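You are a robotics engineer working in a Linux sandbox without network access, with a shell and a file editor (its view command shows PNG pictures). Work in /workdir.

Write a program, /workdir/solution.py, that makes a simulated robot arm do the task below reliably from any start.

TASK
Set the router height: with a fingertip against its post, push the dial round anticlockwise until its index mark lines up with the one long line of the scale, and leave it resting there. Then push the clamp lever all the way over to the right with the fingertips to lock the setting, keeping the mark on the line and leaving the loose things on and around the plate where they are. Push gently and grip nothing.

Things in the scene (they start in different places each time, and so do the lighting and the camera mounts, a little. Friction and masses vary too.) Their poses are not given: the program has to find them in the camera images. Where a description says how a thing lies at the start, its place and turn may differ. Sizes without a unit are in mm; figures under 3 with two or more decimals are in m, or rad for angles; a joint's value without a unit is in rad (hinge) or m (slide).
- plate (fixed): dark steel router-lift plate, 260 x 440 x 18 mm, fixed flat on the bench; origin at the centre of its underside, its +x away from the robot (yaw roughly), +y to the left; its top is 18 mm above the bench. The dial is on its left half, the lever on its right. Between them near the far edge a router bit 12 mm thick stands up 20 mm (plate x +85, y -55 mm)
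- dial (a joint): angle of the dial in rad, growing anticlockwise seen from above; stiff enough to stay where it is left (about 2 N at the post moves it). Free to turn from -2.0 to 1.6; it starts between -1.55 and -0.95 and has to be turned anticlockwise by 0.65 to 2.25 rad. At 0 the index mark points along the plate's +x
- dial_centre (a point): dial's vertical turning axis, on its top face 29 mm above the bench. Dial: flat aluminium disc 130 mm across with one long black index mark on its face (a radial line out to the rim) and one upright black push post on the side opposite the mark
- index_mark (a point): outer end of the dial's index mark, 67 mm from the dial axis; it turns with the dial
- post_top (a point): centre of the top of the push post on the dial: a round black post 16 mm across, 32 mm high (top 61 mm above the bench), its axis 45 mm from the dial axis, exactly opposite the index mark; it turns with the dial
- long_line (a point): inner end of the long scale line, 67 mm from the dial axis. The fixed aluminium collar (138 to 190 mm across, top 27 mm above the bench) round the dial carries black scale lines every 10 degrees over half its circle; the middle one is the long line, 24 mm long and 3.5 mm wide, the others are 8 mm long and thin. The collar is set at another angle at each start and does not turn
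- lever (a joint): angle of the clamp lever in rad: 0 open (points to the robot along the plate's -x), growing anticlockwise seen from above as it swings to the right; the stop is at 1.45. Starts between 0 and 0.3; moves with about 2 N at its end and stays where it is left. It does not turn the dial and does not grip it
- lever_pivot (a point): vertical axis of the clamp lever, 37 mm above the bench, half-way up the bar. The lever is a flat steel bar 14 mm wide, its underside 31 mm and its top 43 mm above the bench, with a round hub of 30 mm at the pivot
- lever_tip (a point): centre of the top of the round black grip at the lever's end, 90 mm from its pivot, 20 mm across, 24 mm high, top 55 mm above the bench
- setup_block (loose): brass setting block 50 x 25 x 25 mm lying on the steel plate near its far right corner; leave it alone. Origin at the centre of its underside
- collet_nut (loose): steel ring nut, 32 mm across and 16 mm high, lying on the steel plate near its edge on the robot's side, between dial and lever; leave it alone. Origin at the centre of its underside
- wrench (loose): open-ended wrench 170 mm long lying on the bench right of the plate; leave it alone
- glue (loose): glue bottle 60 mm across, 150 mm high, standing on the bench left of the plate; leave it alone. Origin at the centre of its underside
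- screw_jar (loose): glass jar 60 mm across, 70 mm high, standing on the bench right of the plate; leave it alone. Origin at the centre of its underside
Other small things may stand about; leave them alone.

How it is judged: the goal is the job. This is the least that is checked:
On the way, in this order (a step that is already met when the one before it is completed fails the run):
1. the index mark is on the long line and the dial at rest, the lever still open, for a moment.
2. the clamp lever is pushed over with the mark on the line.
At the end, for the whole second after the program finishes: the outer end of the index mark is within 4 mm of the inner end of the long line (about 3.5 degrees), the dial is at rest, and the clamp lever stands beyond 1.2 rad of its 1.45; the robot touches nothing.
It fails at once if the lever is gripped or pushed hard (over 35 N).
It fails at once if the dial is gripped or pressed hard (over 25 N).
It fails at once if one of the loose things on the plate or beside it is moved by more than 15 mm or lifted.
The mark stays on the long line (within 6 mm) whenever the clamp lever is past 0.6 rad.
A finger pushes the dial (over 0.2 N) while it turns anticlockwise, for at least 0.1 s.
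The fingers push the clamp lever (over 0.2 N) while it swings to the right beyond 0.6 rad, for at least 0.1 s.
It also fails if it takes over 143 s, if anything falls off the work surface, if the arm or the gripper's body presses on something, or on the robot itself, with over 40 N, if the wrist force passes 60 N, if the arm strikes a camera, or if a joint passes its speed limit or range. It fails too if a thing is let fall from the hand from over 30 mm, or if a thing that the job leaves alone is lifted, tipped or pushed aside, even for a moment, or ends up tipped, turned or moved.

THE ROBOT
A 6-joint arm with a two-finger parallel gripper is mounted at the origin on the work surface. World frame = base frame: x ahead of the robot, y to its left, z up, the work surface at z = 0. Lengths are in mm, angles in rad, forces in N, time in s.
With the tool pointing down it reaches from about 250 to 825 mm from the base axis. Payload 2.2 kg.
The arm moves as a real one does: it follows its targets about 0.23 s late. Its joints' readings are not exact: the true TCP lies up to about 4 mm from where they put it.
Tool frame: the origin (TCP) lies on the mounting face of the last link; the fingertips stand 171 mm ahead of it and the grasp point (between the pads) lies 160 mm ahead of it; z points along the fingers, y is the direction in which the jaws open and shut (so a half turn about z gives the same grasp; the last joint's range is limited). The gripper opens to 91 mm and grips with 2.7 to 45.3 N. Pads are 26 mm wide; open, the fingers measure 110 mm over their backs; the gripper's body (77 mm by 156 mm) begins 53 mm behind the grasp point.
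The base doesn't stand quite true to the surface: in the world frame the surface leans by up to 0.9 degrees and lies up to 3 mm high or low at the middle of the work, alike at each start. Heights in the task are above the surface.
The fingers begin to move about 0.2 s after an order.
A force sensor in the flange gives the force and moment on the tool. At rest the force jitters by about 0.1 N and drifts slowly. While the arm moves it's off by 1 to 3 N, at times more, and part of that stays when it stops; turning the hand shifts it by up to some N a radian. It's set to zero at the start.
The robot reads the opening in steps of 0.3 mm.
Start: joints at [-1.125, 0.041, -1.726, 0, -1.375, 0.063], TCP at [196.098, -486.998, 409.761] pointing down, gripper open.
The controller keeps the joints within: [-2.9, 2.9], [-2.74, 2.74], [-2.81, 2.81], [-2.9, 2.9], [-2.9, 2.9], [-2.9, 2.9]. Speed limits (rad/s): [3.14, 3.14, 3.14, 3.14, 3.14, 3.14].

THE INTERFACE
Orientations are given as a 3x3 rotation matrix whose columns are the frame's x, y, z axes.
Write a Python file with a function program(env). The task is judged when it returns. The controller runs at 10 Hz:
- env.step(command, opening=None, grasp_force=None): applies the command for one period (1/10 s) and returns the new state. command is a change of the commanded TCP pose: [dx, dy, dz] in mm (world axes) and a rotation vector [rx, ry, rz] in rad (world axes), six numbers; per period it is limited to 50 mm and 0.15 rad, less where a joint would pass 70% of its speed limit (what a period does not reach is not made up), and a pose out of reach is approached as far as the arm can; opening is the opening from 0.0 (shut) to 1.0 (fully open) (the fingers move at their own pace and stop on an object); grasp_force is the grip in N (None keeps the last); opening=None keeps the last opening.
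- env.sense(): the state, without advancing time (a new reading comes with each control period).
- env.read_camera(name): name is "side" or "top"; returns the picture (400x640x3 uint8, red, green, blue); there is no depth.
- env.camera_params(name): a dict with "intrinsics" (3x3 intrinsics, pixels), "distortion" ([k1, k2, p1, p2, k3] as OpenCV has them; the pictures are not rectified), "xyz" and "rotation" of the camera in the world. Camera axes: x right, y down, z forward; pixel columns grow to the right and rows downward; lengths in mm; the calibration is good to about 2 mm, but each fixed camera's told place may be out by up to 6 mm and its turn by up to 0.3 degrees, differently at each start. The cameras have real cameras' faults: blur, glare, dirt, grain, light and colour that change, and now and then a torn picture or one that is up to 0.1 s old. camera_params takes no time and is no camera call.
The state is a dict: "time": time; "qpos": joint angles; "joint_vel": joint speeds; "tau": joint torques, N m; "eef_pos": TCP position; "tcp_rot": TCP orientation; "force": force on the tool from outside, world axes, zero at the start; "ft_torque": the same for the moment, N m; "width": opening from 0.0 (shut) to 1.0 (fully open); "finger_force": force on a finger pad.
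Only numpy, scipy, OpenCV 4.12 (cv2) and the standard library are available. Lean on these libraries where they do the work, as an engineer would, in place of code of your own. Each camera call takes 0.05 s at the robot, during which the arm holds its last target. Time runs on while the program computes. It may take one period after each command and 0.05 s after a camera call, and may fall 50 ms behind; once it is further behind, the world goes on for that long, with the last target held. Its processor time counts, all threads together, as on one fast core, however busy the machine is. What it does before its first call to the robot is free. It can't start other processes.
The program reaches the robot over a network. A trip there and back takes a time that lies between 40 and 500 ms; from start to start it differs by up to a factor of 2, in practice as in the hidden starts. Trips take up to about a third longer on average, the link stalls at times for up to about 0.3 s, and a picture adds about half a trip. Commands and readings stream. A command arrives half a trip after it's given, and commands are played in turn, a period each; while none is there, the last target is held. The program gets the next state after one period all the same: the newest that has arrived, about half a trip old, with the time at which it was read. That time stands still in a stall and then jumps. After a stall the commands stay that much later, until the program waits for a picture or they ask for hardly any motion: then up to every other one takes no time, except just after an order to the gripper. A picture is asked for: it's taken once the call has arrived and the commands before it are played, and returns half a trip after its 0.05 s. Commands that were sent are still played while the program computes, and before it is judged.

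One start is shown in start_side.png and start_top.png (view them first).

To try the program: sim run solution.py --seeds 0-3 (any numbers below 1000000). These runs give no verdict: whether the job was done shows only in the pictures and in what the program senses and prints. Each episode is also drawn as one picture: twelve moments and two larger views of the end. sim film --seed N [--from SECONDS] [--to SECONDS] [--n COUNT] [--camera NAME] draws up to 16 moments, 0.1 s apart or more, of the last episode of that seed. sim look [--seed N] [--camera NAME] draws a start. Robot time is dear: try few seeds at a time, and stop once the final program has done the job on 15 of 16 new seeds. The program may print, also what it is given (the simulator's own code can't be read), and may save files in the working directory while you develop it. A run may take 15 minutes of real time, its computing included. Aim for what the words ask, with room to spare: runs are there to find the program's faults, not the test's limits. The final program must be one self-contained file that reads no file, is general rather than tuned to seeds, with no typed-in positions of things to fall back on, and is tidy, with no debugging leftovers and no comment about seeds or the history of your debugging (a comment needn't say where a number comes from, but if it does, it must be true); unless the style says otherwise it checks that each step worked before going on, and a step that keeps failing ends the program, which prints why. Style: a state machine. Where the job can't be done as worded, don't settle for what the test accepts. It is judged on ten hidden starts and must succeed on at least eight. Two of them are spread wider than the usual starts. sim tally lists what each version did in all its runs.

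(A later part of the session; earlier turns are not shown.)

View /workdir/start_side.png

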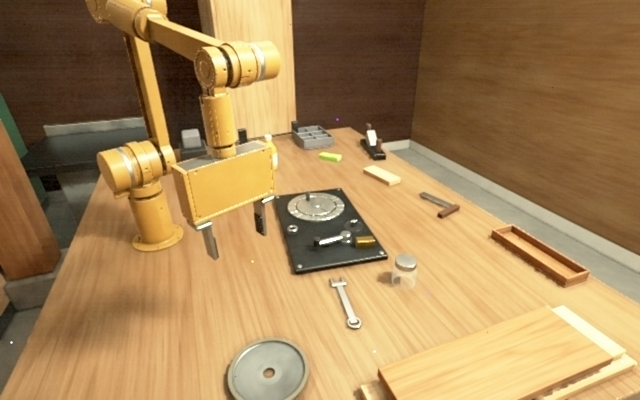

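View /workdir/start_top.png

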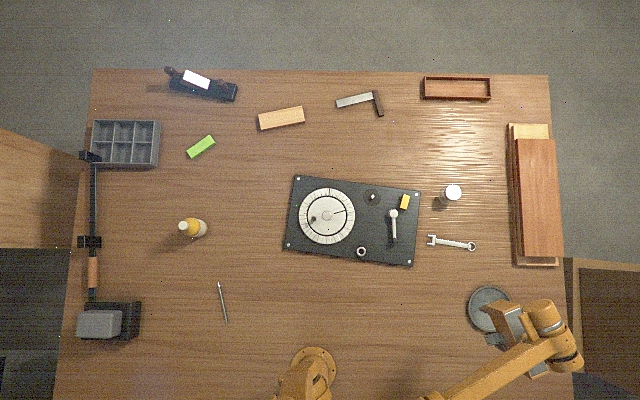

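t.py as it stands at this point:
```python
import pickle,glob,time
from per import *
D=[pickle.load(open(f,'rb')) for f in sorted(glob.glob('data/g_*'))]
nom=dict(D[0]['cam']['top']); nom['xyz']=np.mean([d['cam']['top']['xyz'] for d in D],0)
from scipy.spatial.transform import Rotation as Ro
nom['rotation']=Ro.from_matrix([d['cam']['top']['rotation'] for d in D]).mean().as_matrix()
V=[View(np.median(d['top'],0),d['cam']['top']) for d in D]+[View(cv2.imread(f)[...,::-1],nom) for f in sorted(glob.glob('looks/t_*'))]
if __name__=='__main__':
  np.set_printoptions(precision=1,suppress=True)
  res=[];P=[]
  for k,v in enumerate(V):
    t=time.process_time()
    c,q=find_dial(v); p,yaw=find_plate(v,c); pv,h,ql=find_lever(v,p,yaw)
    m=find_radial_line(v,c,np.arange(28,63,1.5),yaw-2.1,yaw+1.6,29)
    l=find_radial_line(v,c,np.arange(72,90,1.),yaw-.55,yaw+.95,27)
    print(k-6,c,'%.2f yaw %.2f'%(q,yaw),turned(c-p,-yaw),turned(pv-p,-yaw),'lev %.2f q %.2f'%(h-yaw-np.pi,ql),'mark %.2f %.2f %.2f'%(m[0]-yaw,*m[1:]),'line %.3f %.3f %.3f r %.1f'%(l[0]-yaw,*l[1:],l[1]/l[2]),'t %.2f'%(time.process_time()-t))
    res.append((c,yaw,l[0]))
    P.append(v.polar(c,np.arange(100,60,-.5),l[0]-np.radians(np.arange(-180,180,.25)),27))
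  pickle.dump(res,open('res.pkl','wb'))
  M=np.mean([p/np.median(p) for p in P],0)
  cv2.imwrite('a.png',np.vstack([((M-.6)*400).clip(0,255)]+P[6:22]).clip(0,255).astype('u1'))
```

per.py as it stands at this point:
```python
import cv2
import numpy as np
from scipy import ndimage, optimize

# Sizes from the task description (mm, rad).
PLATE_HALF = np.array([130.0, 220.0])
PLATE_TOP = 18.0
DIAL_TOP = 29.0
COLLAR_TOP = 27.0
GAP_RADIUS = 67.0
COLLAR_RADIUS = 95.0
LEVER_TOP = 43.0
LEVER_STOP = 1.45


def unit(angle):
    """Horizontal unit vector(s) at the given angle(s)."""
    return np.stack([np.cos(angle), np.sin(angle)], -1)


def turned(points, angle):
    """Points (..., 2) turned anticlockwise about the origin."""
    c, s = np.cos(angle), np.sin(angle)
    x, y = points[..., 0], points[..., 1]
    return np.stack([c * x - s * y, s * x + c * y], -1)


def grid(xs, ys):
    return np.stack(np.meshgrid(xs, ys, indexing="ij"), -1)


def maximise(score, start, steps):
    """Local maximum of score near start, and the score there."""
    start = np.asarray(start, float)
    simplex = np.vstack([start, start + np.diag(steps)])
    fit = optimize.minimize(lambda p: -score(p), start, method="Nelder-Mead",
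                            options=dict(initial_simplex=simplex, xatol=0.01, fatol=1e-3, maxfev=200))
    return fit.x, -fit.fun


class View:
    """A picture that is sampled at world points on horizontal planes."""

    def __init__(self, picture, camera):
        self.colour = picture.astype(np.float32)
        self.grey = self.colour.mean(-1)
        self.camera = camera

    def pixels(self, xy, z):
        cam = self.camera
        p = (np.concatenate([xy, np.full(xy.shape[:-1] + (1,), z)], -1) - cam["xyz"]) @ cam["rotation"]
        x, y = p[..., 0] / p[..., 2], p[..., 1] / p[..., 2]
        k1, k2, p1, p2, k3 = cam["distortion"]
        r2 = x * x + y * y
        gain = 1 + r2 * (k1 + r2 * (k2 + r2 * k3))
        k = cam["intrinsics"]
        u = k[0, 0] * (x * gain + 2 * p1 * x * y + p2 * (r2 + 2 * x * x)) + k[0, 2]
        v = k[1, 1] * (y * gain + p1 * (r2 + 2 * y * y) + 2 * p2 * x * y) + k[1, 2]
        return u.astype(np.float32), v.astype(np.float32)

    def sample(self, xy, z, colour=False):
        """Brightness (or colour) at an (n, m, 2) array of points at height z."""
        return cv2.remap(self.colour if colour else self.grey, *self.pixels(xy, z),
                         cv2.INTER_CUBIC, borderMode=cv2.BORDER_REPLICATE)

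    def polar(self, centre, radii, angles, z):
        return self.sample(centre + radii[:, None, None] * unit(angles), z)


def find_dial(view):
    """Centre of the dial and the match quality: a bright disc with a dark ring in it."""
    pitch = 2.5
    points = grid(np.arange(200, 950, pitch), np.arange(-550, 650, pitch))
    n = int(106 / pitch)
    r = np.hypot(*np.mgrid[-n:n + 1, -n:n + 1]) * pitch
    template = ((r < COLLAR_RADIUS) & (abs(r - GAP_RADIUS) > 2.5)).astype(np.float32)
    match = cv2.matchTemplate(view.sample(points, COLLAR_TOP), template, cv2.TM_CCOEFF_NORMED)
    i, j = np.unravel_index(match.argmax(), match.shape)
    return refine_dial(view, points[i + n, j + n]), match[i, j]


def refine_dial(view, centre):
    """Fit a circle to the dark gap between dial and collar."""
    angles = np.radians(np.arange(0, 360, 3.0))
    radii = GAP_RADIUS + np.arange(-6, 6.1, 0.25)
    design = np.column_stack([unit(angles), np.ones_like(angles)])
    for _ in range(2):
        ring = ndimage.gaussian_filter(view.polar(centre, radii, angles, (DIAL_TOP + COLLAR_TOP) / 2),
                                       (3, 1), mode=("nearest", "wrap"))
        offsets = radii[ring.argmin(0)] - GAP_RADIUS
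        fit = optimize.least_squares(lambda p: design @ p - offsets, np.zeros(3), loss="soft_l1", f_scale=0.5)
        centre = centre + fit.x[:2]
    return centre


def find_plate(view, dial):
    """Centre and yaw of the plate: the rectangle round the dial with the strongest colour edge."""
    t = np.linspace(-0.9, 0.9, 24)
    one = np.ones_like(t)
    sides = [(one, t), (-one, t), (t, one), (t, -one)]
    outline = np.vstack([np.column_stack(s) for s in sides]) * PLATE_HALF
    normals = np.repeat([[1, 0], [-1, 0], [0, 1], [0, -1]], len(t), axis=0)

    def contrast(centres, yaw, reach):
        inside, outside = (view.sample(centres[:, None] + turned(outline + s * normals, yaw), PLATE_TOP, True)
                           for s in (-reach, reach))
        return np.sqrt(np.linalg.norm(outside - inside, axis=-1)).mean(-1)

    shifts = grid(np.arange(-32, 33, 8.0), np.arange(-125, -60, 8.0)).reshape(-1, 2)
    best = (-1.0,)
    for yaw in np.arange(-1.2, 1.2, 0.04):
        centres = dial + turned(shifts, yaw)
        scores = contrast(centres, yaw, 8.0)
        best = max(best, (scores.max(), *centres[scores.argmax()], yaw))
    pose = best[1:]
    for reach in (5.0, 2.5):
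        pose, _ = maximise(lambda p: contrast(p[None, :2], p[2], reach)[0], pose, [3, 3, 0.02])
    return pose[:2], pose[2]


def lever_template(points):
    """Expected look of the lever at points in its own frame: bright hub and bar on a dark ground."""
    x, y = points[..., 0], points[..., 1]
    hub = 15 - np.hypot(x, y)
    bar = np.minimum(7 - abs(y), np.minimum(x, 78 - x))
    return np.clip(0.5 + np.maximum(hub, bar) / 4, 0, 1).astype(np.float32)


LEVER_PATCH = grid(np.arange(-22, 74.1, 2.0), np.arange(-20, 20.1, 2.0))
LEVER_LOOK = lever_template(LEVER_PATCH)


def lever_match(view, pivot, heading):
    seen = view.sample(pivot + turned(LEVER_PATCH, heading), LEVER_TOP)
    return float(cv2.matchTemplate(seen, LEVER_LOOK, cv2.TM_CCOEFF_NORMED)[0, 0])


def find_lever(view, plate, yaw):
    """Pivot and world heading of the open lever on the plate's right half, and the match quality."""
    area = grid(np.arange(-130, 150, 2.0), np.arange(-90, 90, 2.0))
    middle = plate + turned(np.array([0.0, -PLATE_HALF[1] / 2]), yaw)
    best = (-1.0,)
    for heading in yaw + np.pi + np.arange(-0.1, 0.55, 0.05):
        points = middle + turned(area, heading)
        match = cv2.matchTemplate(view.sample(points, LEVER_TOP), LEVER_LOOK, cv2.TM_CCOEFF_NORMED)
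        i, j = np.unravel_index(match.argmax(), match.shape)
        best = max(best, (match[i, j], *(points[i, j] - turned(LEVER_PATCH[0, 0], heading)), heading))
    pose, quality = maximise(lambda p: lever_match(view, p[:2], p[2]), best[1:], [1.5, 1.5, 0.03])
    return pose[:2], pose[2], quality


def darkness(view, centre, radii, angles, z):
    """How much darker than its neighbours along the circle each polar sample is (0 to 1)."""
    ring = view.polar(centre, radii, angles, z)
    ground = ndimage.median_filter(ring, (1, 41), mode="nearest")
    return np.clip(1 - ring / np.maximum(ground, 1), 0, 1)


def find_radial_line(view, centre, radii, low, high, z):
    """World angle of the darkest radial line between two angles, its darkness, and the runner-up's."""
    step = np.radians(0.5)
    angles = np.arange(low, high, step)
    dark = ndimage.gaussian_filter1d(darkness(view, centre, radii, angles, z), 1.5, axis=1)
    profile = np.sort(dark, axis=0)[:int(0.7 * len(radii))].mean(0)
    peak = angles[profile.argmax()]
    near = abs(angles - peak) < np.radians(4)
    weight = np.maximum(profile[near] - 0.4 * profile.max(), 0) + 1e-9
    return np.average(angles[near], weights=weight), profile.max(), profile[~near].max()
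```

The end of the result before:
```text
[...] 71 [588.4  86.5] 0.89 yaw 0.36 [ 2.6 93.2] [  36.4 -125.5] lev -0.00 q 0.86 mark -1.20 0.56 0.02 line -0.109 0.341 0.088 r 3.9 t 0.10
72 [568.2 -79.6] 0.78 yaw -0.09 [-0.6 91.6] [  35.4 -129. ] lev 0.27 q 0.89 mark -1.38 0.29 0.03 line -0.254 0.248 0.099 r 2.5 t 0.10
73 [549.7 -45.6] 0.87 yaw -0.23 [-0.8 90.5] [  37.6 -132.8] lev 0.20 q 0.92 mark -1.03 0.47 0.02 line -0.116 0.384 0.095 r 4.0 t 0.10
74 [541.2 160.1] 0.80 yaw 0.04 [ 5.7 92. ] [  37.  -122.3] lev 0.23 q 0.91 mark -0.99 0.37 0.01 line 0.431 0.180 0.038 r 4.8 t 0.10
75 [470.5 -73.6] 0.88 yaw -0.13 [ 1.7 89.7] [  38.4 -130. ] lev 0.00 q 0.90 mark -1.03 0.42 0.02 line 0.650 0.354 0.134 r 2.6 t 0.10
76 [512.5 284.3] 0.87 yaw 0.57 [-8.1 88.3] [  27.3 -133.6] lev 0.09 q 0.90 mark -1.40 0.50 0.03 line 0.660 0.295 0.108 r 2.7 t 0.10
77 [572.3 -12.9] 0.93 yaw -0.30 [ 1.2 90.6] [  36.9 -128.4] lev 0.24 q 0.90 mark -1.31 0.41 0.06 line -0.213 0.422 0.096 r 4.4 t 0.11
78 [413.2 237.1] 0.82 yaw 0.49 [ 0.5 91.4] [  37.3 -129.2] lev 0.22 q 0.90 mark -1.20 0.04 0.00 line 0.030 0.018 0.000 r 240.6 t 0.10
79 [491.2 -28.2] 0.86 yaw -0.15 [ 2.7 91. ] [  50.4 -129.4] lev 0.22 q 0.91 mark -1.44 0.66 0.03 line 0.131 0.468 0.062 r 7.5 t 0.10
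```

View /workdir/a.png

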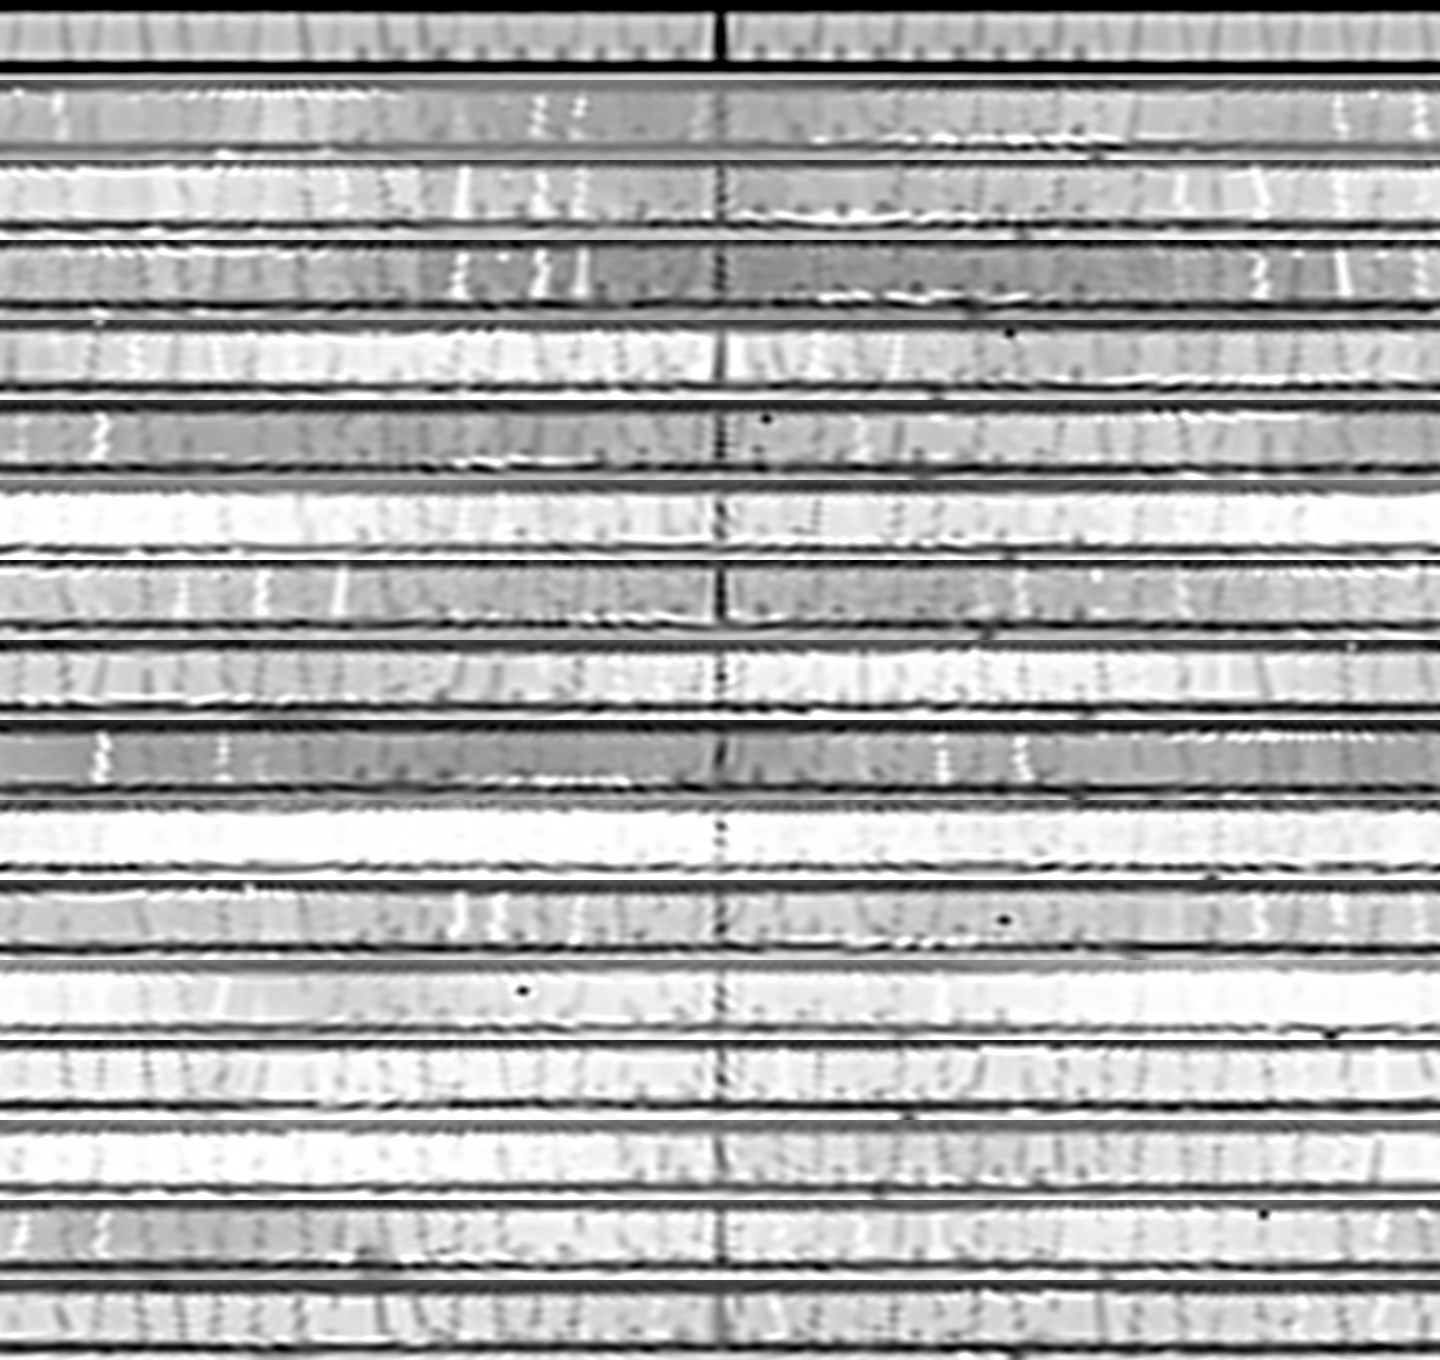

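```bash
cd /workdir; cat > t2.py <<'E'
from t import *
res=pickle.load(open('res.pkl','rb'));I=[]
for s in (78,79,59,61,60,74,-3,29):
    v=V[s+6];c,yaw,l=res[s+6]
    p,yaw=find_plate(v,c)
    g=v.sample(p+turned(grid(np.arange(170,-170,-.8),np.arange(260,-260,-.8)),yaw),18,True).clip(0,255).astype('u1').copy()
    cv2.rectangle(g,(50,50),(600,375),(0,255,0),1)
    I.append(g)
I.append(I[0]*0)
cv2.imwrite('a.png',np.vstack([np.hstack(I[i:i+3]) for i in (0,3,6)])[...,::-1])
E
python3 t2.py
```

View /workdir/a.png

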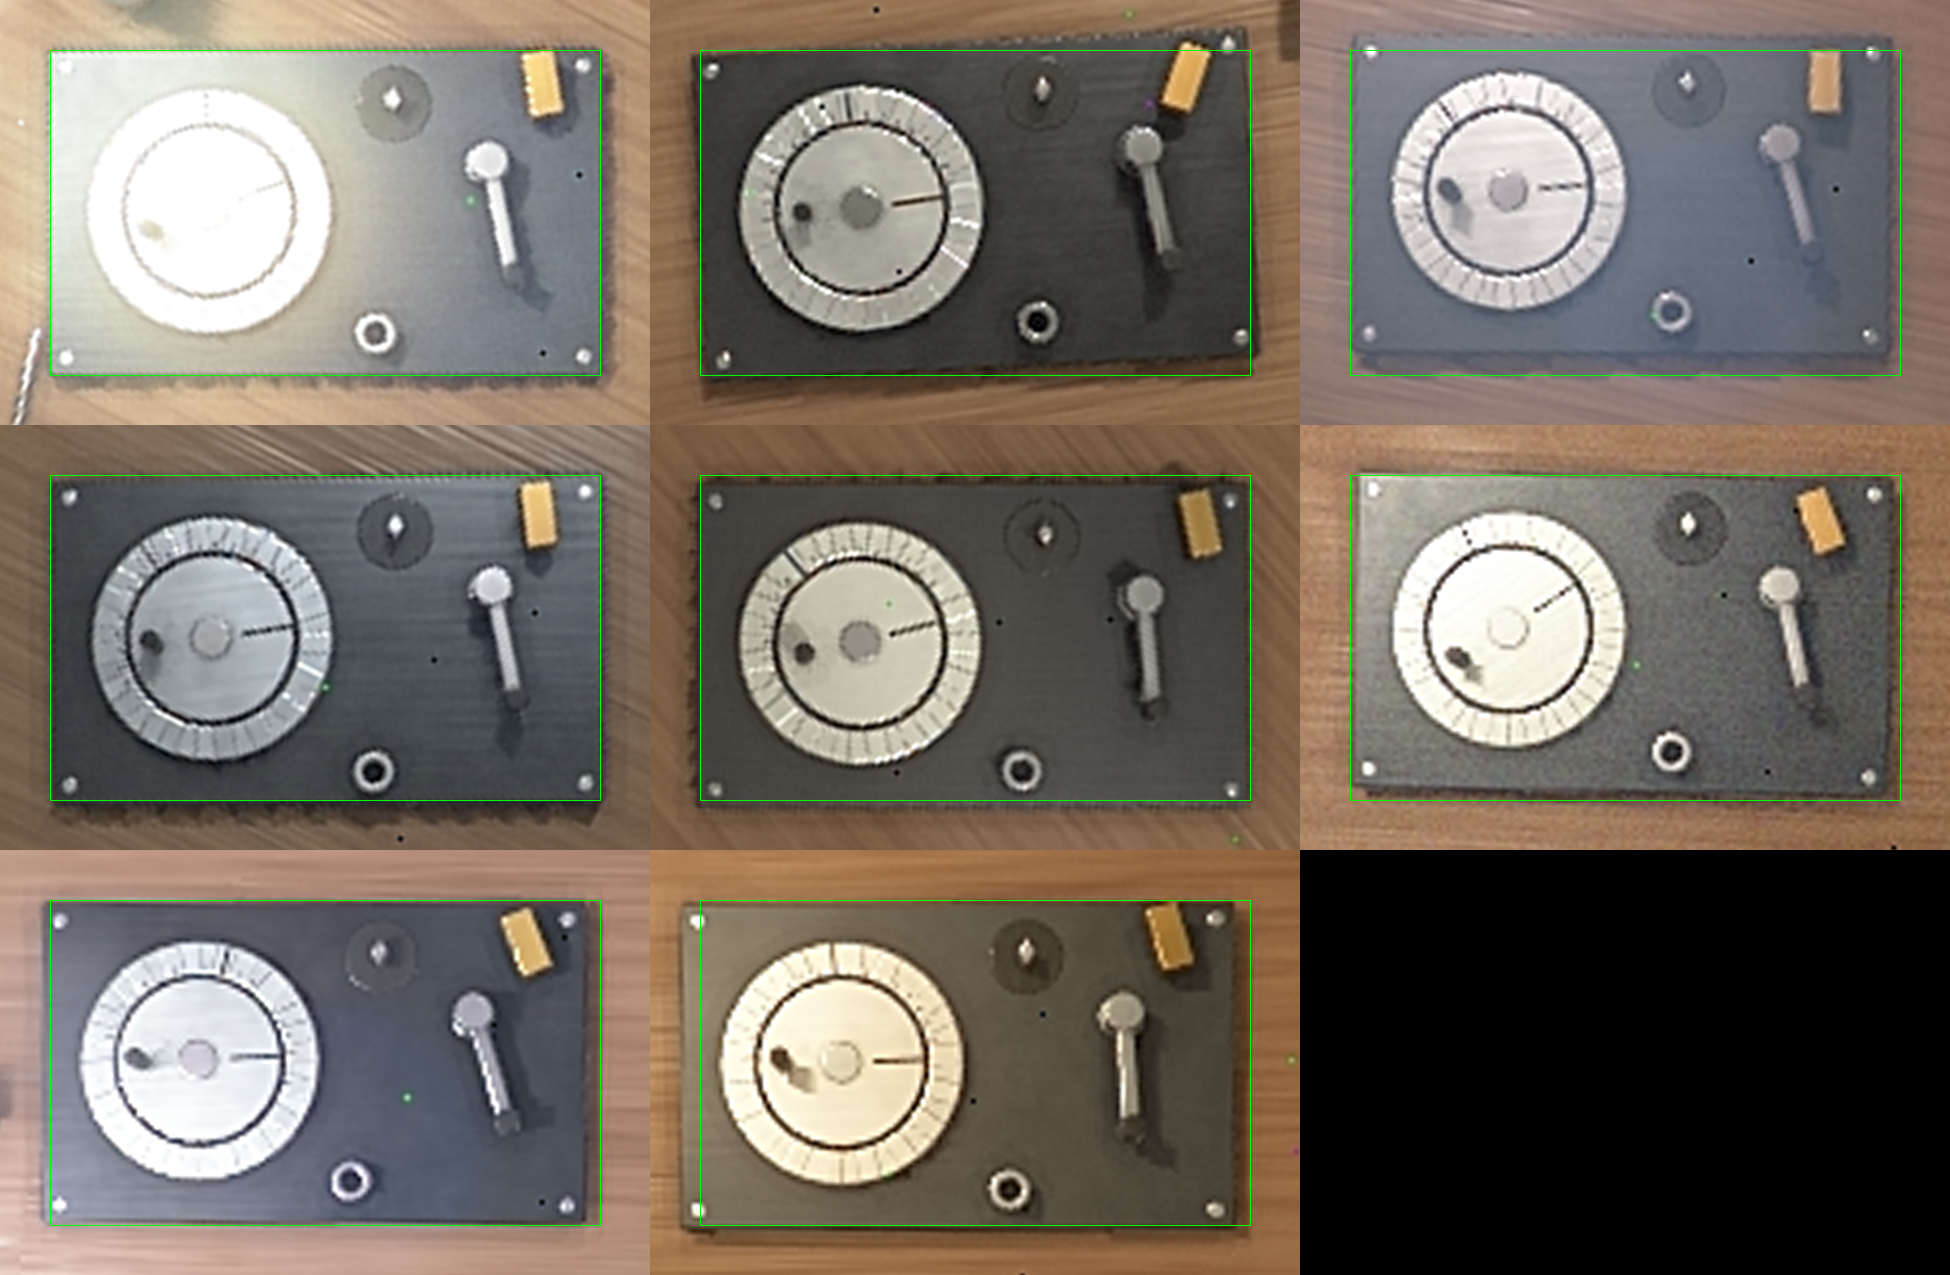

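```bash
cd /workdir; cat > probe.py <<'E'
import numpy as np, pickle
from scipy.spatial.transform import Rotation as Ro
def program(env):
    s=env.sense(); p=np.array([196.098,-486.998,409.761]); log=[]; ims=[]
    yaw=np.arctan2(s['tcp_rot'][1,0],s['tcp_rot'][0,0]); c=env.camera_params('side')
    def go(q,y,n):
        nonlocal p,yaw
        w=(1-np.cos(np.linspace(0,np.pi,n+1)))/2
        for d in list(np.diff(w))+[0]*12:
            s=env.step([*((q-p)*d),0,0,(y-yaw)*d],opening=0.0,grasp_force=10); log.append(s)
        p=q;yaw=y; print(s['time'],s['eef_pos']-p,np.arctan2(s['tcp_rot'][1,0],s['tcp_rot'][0,0])-y,s['force'],s['width'],s['finger_force'],s['qpos'])
        ims.append((env.read_camera('side'),s))
    go(np.array([240,-720,580.]),np.arctan2(287,90)-np.pi,25)
    go(np.array([240,-720,580.]),np.arctan2(287,90)-np.pi/2,20)
    pickle.dump((c,ims,log),open('/workdir/data/probe.pkl','wb'))
E
sim run probe.py --seeds 0; python3 -c "
import pickle,cv2,numpy as np
c,ims,log=pickle.load(open('data/probe.pkl','rb'));I=[]
from per import *
for im,s in ims:
    v=View(im,c); R=s['tcp_rot']; a=1 if not I else 0
    G=grid(np.arange(90,190,.2),np.arange(-50,50,.2))
    P=s['eef_pos']+G[...,:1]*R[:,2]+G[...,1:]*R[:,a]
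    uv=cv2.projectPoints((P.reshape(-1,3)-c['xyz'])@c['rotation'],np.zeros(3),np.zeros(3),c['intrinsics'],c['distortion'])[0].reshape(500,500,2).astype('f4')
    g=cv2.remap(im,uv,None,cv2.INTER_CUBIC)
    for k in range(0,500,50): g[k,::4]=g[::4,k]=(0,255,0)
    I.append(np.vstack([cv2.resize(im,(800,500)),np.hstack([g,g[:,:300]*0])]))
cv2.imwrite('b.png',np.hstack(I)[...,::-1])
np.set_printoptions(precision=2,suppress=True)
for s in log[:40]: print(round(s['time'],2),s['eef_pos'],s['force'],round(s['width'],3))
"
```

View /workdir/b.png

```bash
cd /workdir; python3 - <<'E'
s=open('per.py').read()
a=s.index('def find_plate'); b=s.index('def lever_template')
s=s[:a]+'''def find_plate_yaw(view, dial):
    """Yaw of the plate: the turn at which four straight colour edges run round the dial."""
    across = np.arange(-30, 30.1, 1.5)
    width, length = PLATE_HALF
    long_side, short_side = np.arange(-270, 90, 6.0), np.arange(-100, 100, 6.0)
    bands = [grid(side * width + across * 0.9, long_side) for side in (-1, 1)]
    bands += [grid(short_side, y + across).swapaxes(0, 1) for y in (width, width - 2 * length)]

    def straightness(yaw):
        total = 0.0
        for band in bands:
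            profile = view.sample(dial + turned(band, yaw), PLATE_TOP, colour=True).sum(1)
            total += np.linalg.norm(profile[2:] - profile[:-2], axis=-1).max()
        return total

    coarse = max(np.arange(-1.2, 1.2, 0.02), key=straightness)
    return max(coarse + np.arange(-0.02, 0.021, 0.002), key=straightness)


'''+s[b:]
s=s.replace("def find_lever(view, plate, yaw)","def find_lever(view, dial, yaw)").replace("plate + turned(np.array([0.0, -PLATE_HALF[1] / 2]), yaw)","dial + turned(np.array([0.0, -PLATE_HALF[1]]), yaw)")
open('per.py','w').write(s)
E
cat > t3.py <<'E'
from t import *
res=pickle.load(open('res.pkl','rb'));out=[];RR=[]
for k,v in enumerate(V):
    c,_,l=res[k]; t=time.process_time(); yaw=find_plate_yaw(v,c); t=time.process_time()-t
    pv,h,q=find_lever(v,c,yaw); d=turned(pv-c,-yaw); out.append([np.arctan2(d[0],-d[1]),np.hypot(*d),h-yaw-np.pi,q,l-yaw,t])
    A=np.arange(yaw-.45-1.6,yaw+.85+1.6,np.radians(.5)); n=int(1.6/np.radians(.5)); r=[]
    radii=np.arange(72,90,1.)
    dk=darkness(v,c,radii,A,27); tk=darkness(v,c,np.arange(71,75.1,1.),A,27).mean(0)-dk[7:].mean(0)
    comb=np.mean([np.roll(ndimage.gaussian_filter1d(tk,1),20*j) for j in range(-9,10) if j],0)
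    for sg,fr,cw in((1.5,.7,0),(1.5,.85,0),(1.5,1,0),(2.5,.7,0),(2.5,.85,0),(1.5,.85,1),(1.5,.85,2),(2,.85,3)):
        p=(np.sort(ndimage.gaussian_filter1d(dk,sg,axis=1),0)[:int(fr*18)].mean(0)+cw*comb)[n:-n]; near=abs(A[n:-n]-l)<.07
        r.append(p[near].max()/max(p[~near].max(),1e-4))
    RR.append(r)
out=np.array(out);np.set_printoptions(precision=3,suppress=True,linewidth=150)
print(out[:6]);print(out.mean(0),out.std(0),out.min(0),out.max(0),sep='\n');print(np.sort(RR,0)[:8])
E
python3 t3.py
```

```text
seed 0: ran (9.88 s)
  peaks (forces smoothed over 0.04 s; joint_speed as a share of its limit): {'wrist_N': 0.36, 'joint_speed': 0.39}
  printed:
    3.4583 [-0.01892181  0.09877573  0.09247452] 9.513293369756148e-05 [ 6.33559664 -3.15380715 -0.31761948] 0.005759964958388086 0.0 [-1.20575741e+00  7.68756042e-01 -4.48897969e-01  1.17793048e-04
     -1.92395399e+00  6.68861066e-01]
    7.525 [ 0.02833457  0.0114624  -0.00202613] -0.00031762482365577105 [-9.06115844 -1.88641356 -0.82567963] 0.005759964958388086 0.0 [-1.20574477e+00  7.69175687e-01 -4.48435308e-01  1.45741569e-04
     -1.92409586e+00 -9.01500191e-01]
seed 0 drawn, picture: /workdir/pics/film_7_0.png
1 run
0.0 [ 196.05 -486.9   408.96] [0. 0. 0.] 0.999
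0.0 [ 196.05 -486.9   408.96] [0. 0. 0.] 0.999
0.04 [ 196.06 -486.89  408.96] [ 0.38 -0.3   0.03] 0.999
0.17 [ 196.06 -486.89  408.93] [0.07 0.14 0.05] 0.999
0.27 [ 196.06 -486.88  408.94] [-0.01 -0.21 -0.06] 0.999
0.35 [ 196.05 -486.89  408.94] [0.17 0.32 0.05] 0.999
0.44 [ 196.08 -486.87  408.95] [-0.45 -0.06  0.05] 0.999
0.53 [ 196.1  -487.    409.05] [-0.27  0.74 -0.76] 0.95
0.65 [ 197.32 -489.64  411.77] [0.04 1.17 0.16] 0.818
0.77 [ 198.51 -495.09  416.03] [-1.43  0.38  0.49] 0.677
0.85 [ 199.34 -500.32  419.77] [ 0.66 -0.58  0.06] 0.576
0.97 [ 200.89 -510.04  426.71] [-0.36  0.27 -0.96] 0.426
1.07 [ 202.5  -519.28  433.39] [ 0.24  0.94 -0.3 ] 0.302
1.14 [ 203.8  -526.1   438.37] [ 1.22  0.85 -0.68] 0.222
1.23 [ 205.53 -535.4   445.17] [ 1.9  -0.27 -0.49] 0.121
1.37 [ 208.85 -552.89  457.94] [ 1.23  2.33 -1.45] 0.009
1.48 [ 211.62 -567.37  468.52] [ 1.88 -0.05 -0.39] 0.006
1.57 [ 214.04 -580.18  477.91] [ 1.34 -0.3  -0.59] 0.006
1.65 [ 216.28 -592.11  486.61] [3.83 0.72 0.13] 0.006
1.73 [ 218.57 -604.19  495.39] [ 4.4   0.04 -0.82] 0.006
1.86 [ 221.99 -622.23  508.56] [ 4.63 -2.49 -0.74] 0.006
1.93 [ 224.01 -632.89  516.31] [ 5.28 -1.06  0.21] 0.006
2.06 [ 227.22 -650.04  528.81] [ 4.5  -1.82 -0.5 ] 0.006
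2.13 [ 229.05 -659.8   535.89] [ 4.26 -1.49 -0.21] 0.006
2.23 [ 231.35 -672.02  544.75] [ 4.22 -1.48 -0.16] 0.006
2.38 [ 234.21 -687.45  555.92] [ 3.95 -3.09 -0.64] 0.006
2.48 [ 235.96 -696.75  562.6 ] [ 4.98 -2.65 -0.82] 0.006
2.54 [ 236.94 -702.12  566.39] [ 4.09 -3.19 -0.03] 0.006
2.63 [ 238.   -707.78  570.23] [ 5.88 -3.12 -0.43] 0.006
2.77 [ 239.13 -714.19  574.99] [ 6.18 -2.86 -1.55] 0.006
2.85 [ 239.59 -716.65  576.7 ] [ 5.75 -4.23 -0.15] 0.006
2.98 [ 239.96 -718.98  578.38] [ 6.3  -3.27 -0.3 ] 0.006
3.03 [ 240.03 -719.41  578.89] [ 6.65 -3.45 -0.7 ] 0.006
3.13 [ 240.05 -719.7   579.53] [ 6.54 -3.09 -1.17] 0.006
3.23 [ 240.03 -719.76  579.99] [ 6.64 -3.63 -1.26] 0.006
3.35 [ 240.02 -719.87  580.01] [ 6.61 -3.43 -0.17] 0.006
3.46 [ 239.98 -719.9   580.09] [ 6.34 -3.15 -0.32] 0.006
4.4 [ 239.99 -720.    580.02] [ 6.04 -3.17 -0.36] 0.006
4.54 [ 240.01 -720.    579.98] [ 6.06 -3.32 -0.59] 0.006
4.62 [ 240.   -720.01  579.99] [ 6.1  -3.61 -0.87] 0.006
```

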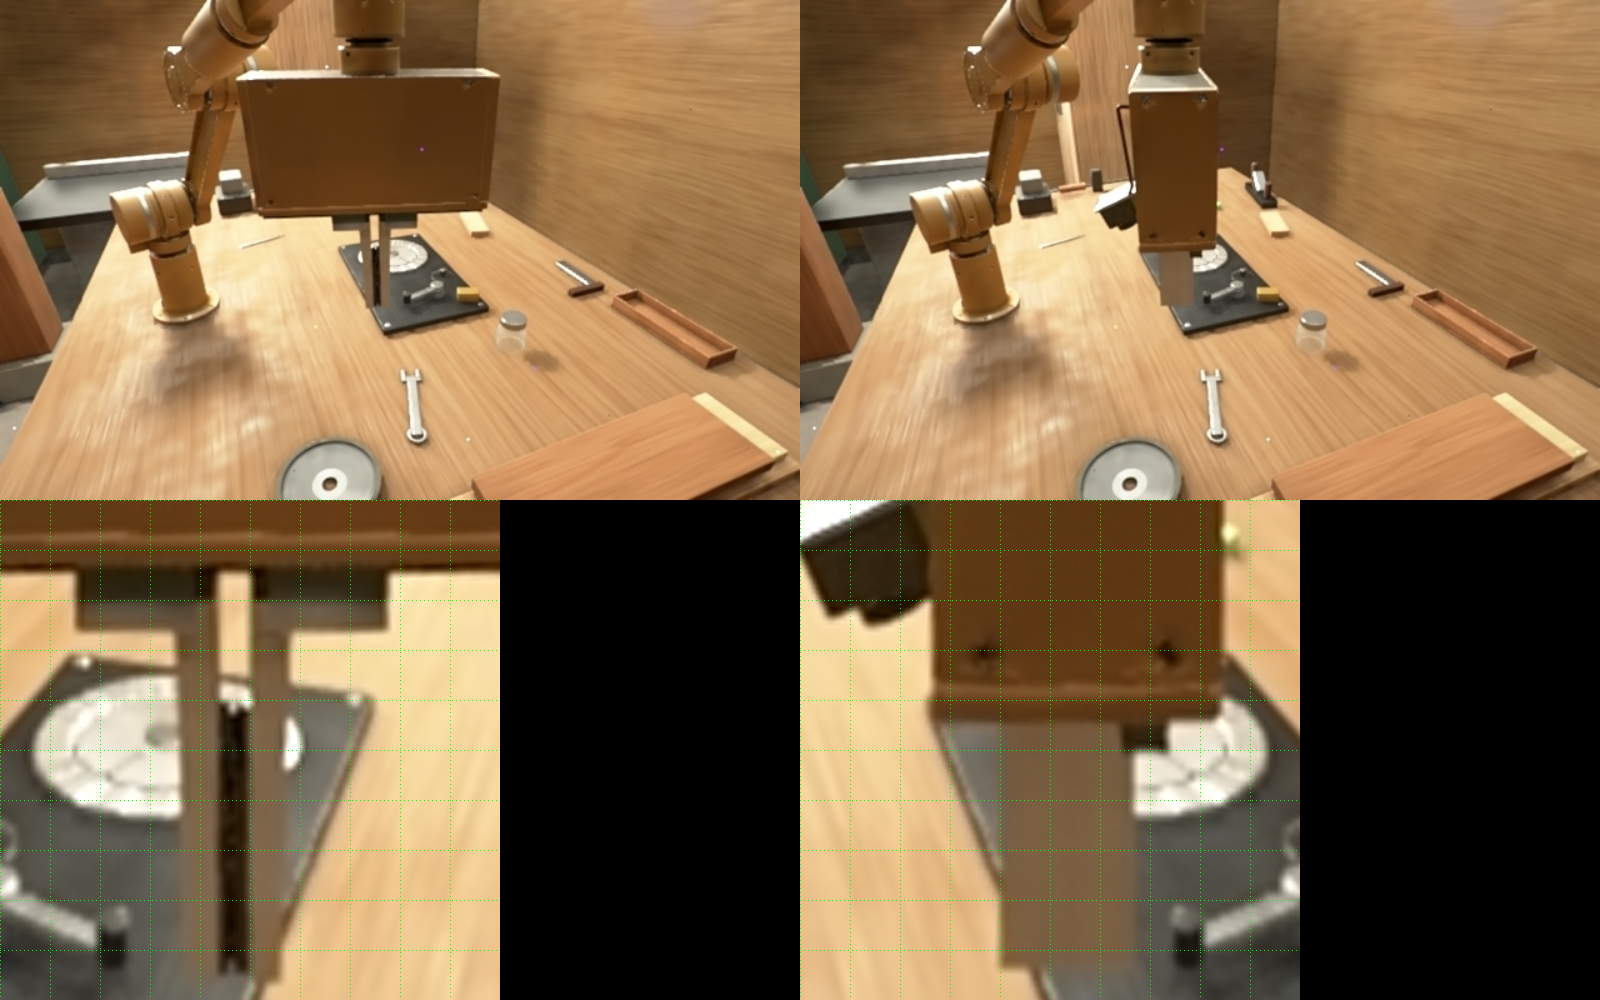

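```text
[[  0.159 221.453   0.199   0.846  -0.248   0.074]
 [  0.158 220.154   0.002   0.901   0.107   0.075]
 [  0.164 222.947   0.263   0.918   0.426   0.073]
 [  0.159 219.729   0.308   0.895  -0.251   0.074]
 [  0.156 221.502   0.147   0.91   -0.12    0.073]
 [  0.161 222.433   0.038   0.9    -0.159   0.074]]
[  0.16  222.142   0.156   0.908   0.174   0.073]
[0.005 2.462 0.094 0.022 0.318 0.001]
[  0.145 216.583  -0.01    0.831  -0.298   0.07 ]
[  0.177 227.094   0.308   0.953   0.695   0.075]
[[1.551 1.599 1.49  1.522 1.571 2.303 1.864 1.572]
 [2.135 2.105 1.637 2.022 2.113 2.384 1.873 1.59 ]
 [2.184 2.215 1.705 2.111 2.186 2.405 1.893 1.611]
 [2.227 2.239 1.859 2.207 2.206 2.427 1.93  1.636]
 [2.31  2.247 1.927 2.387 2.218 2.433 1.939 1.673]
 [2.448 2.406 2.056 2.416 2.374 2.434 1.957 1.682]
 [2.448 2.459 2.188 2.438 2.439 2.44  2.021 1.696]
 [2.497 2.476 2.264 2.511 2.456 2.589 2.024 1.703]]
```

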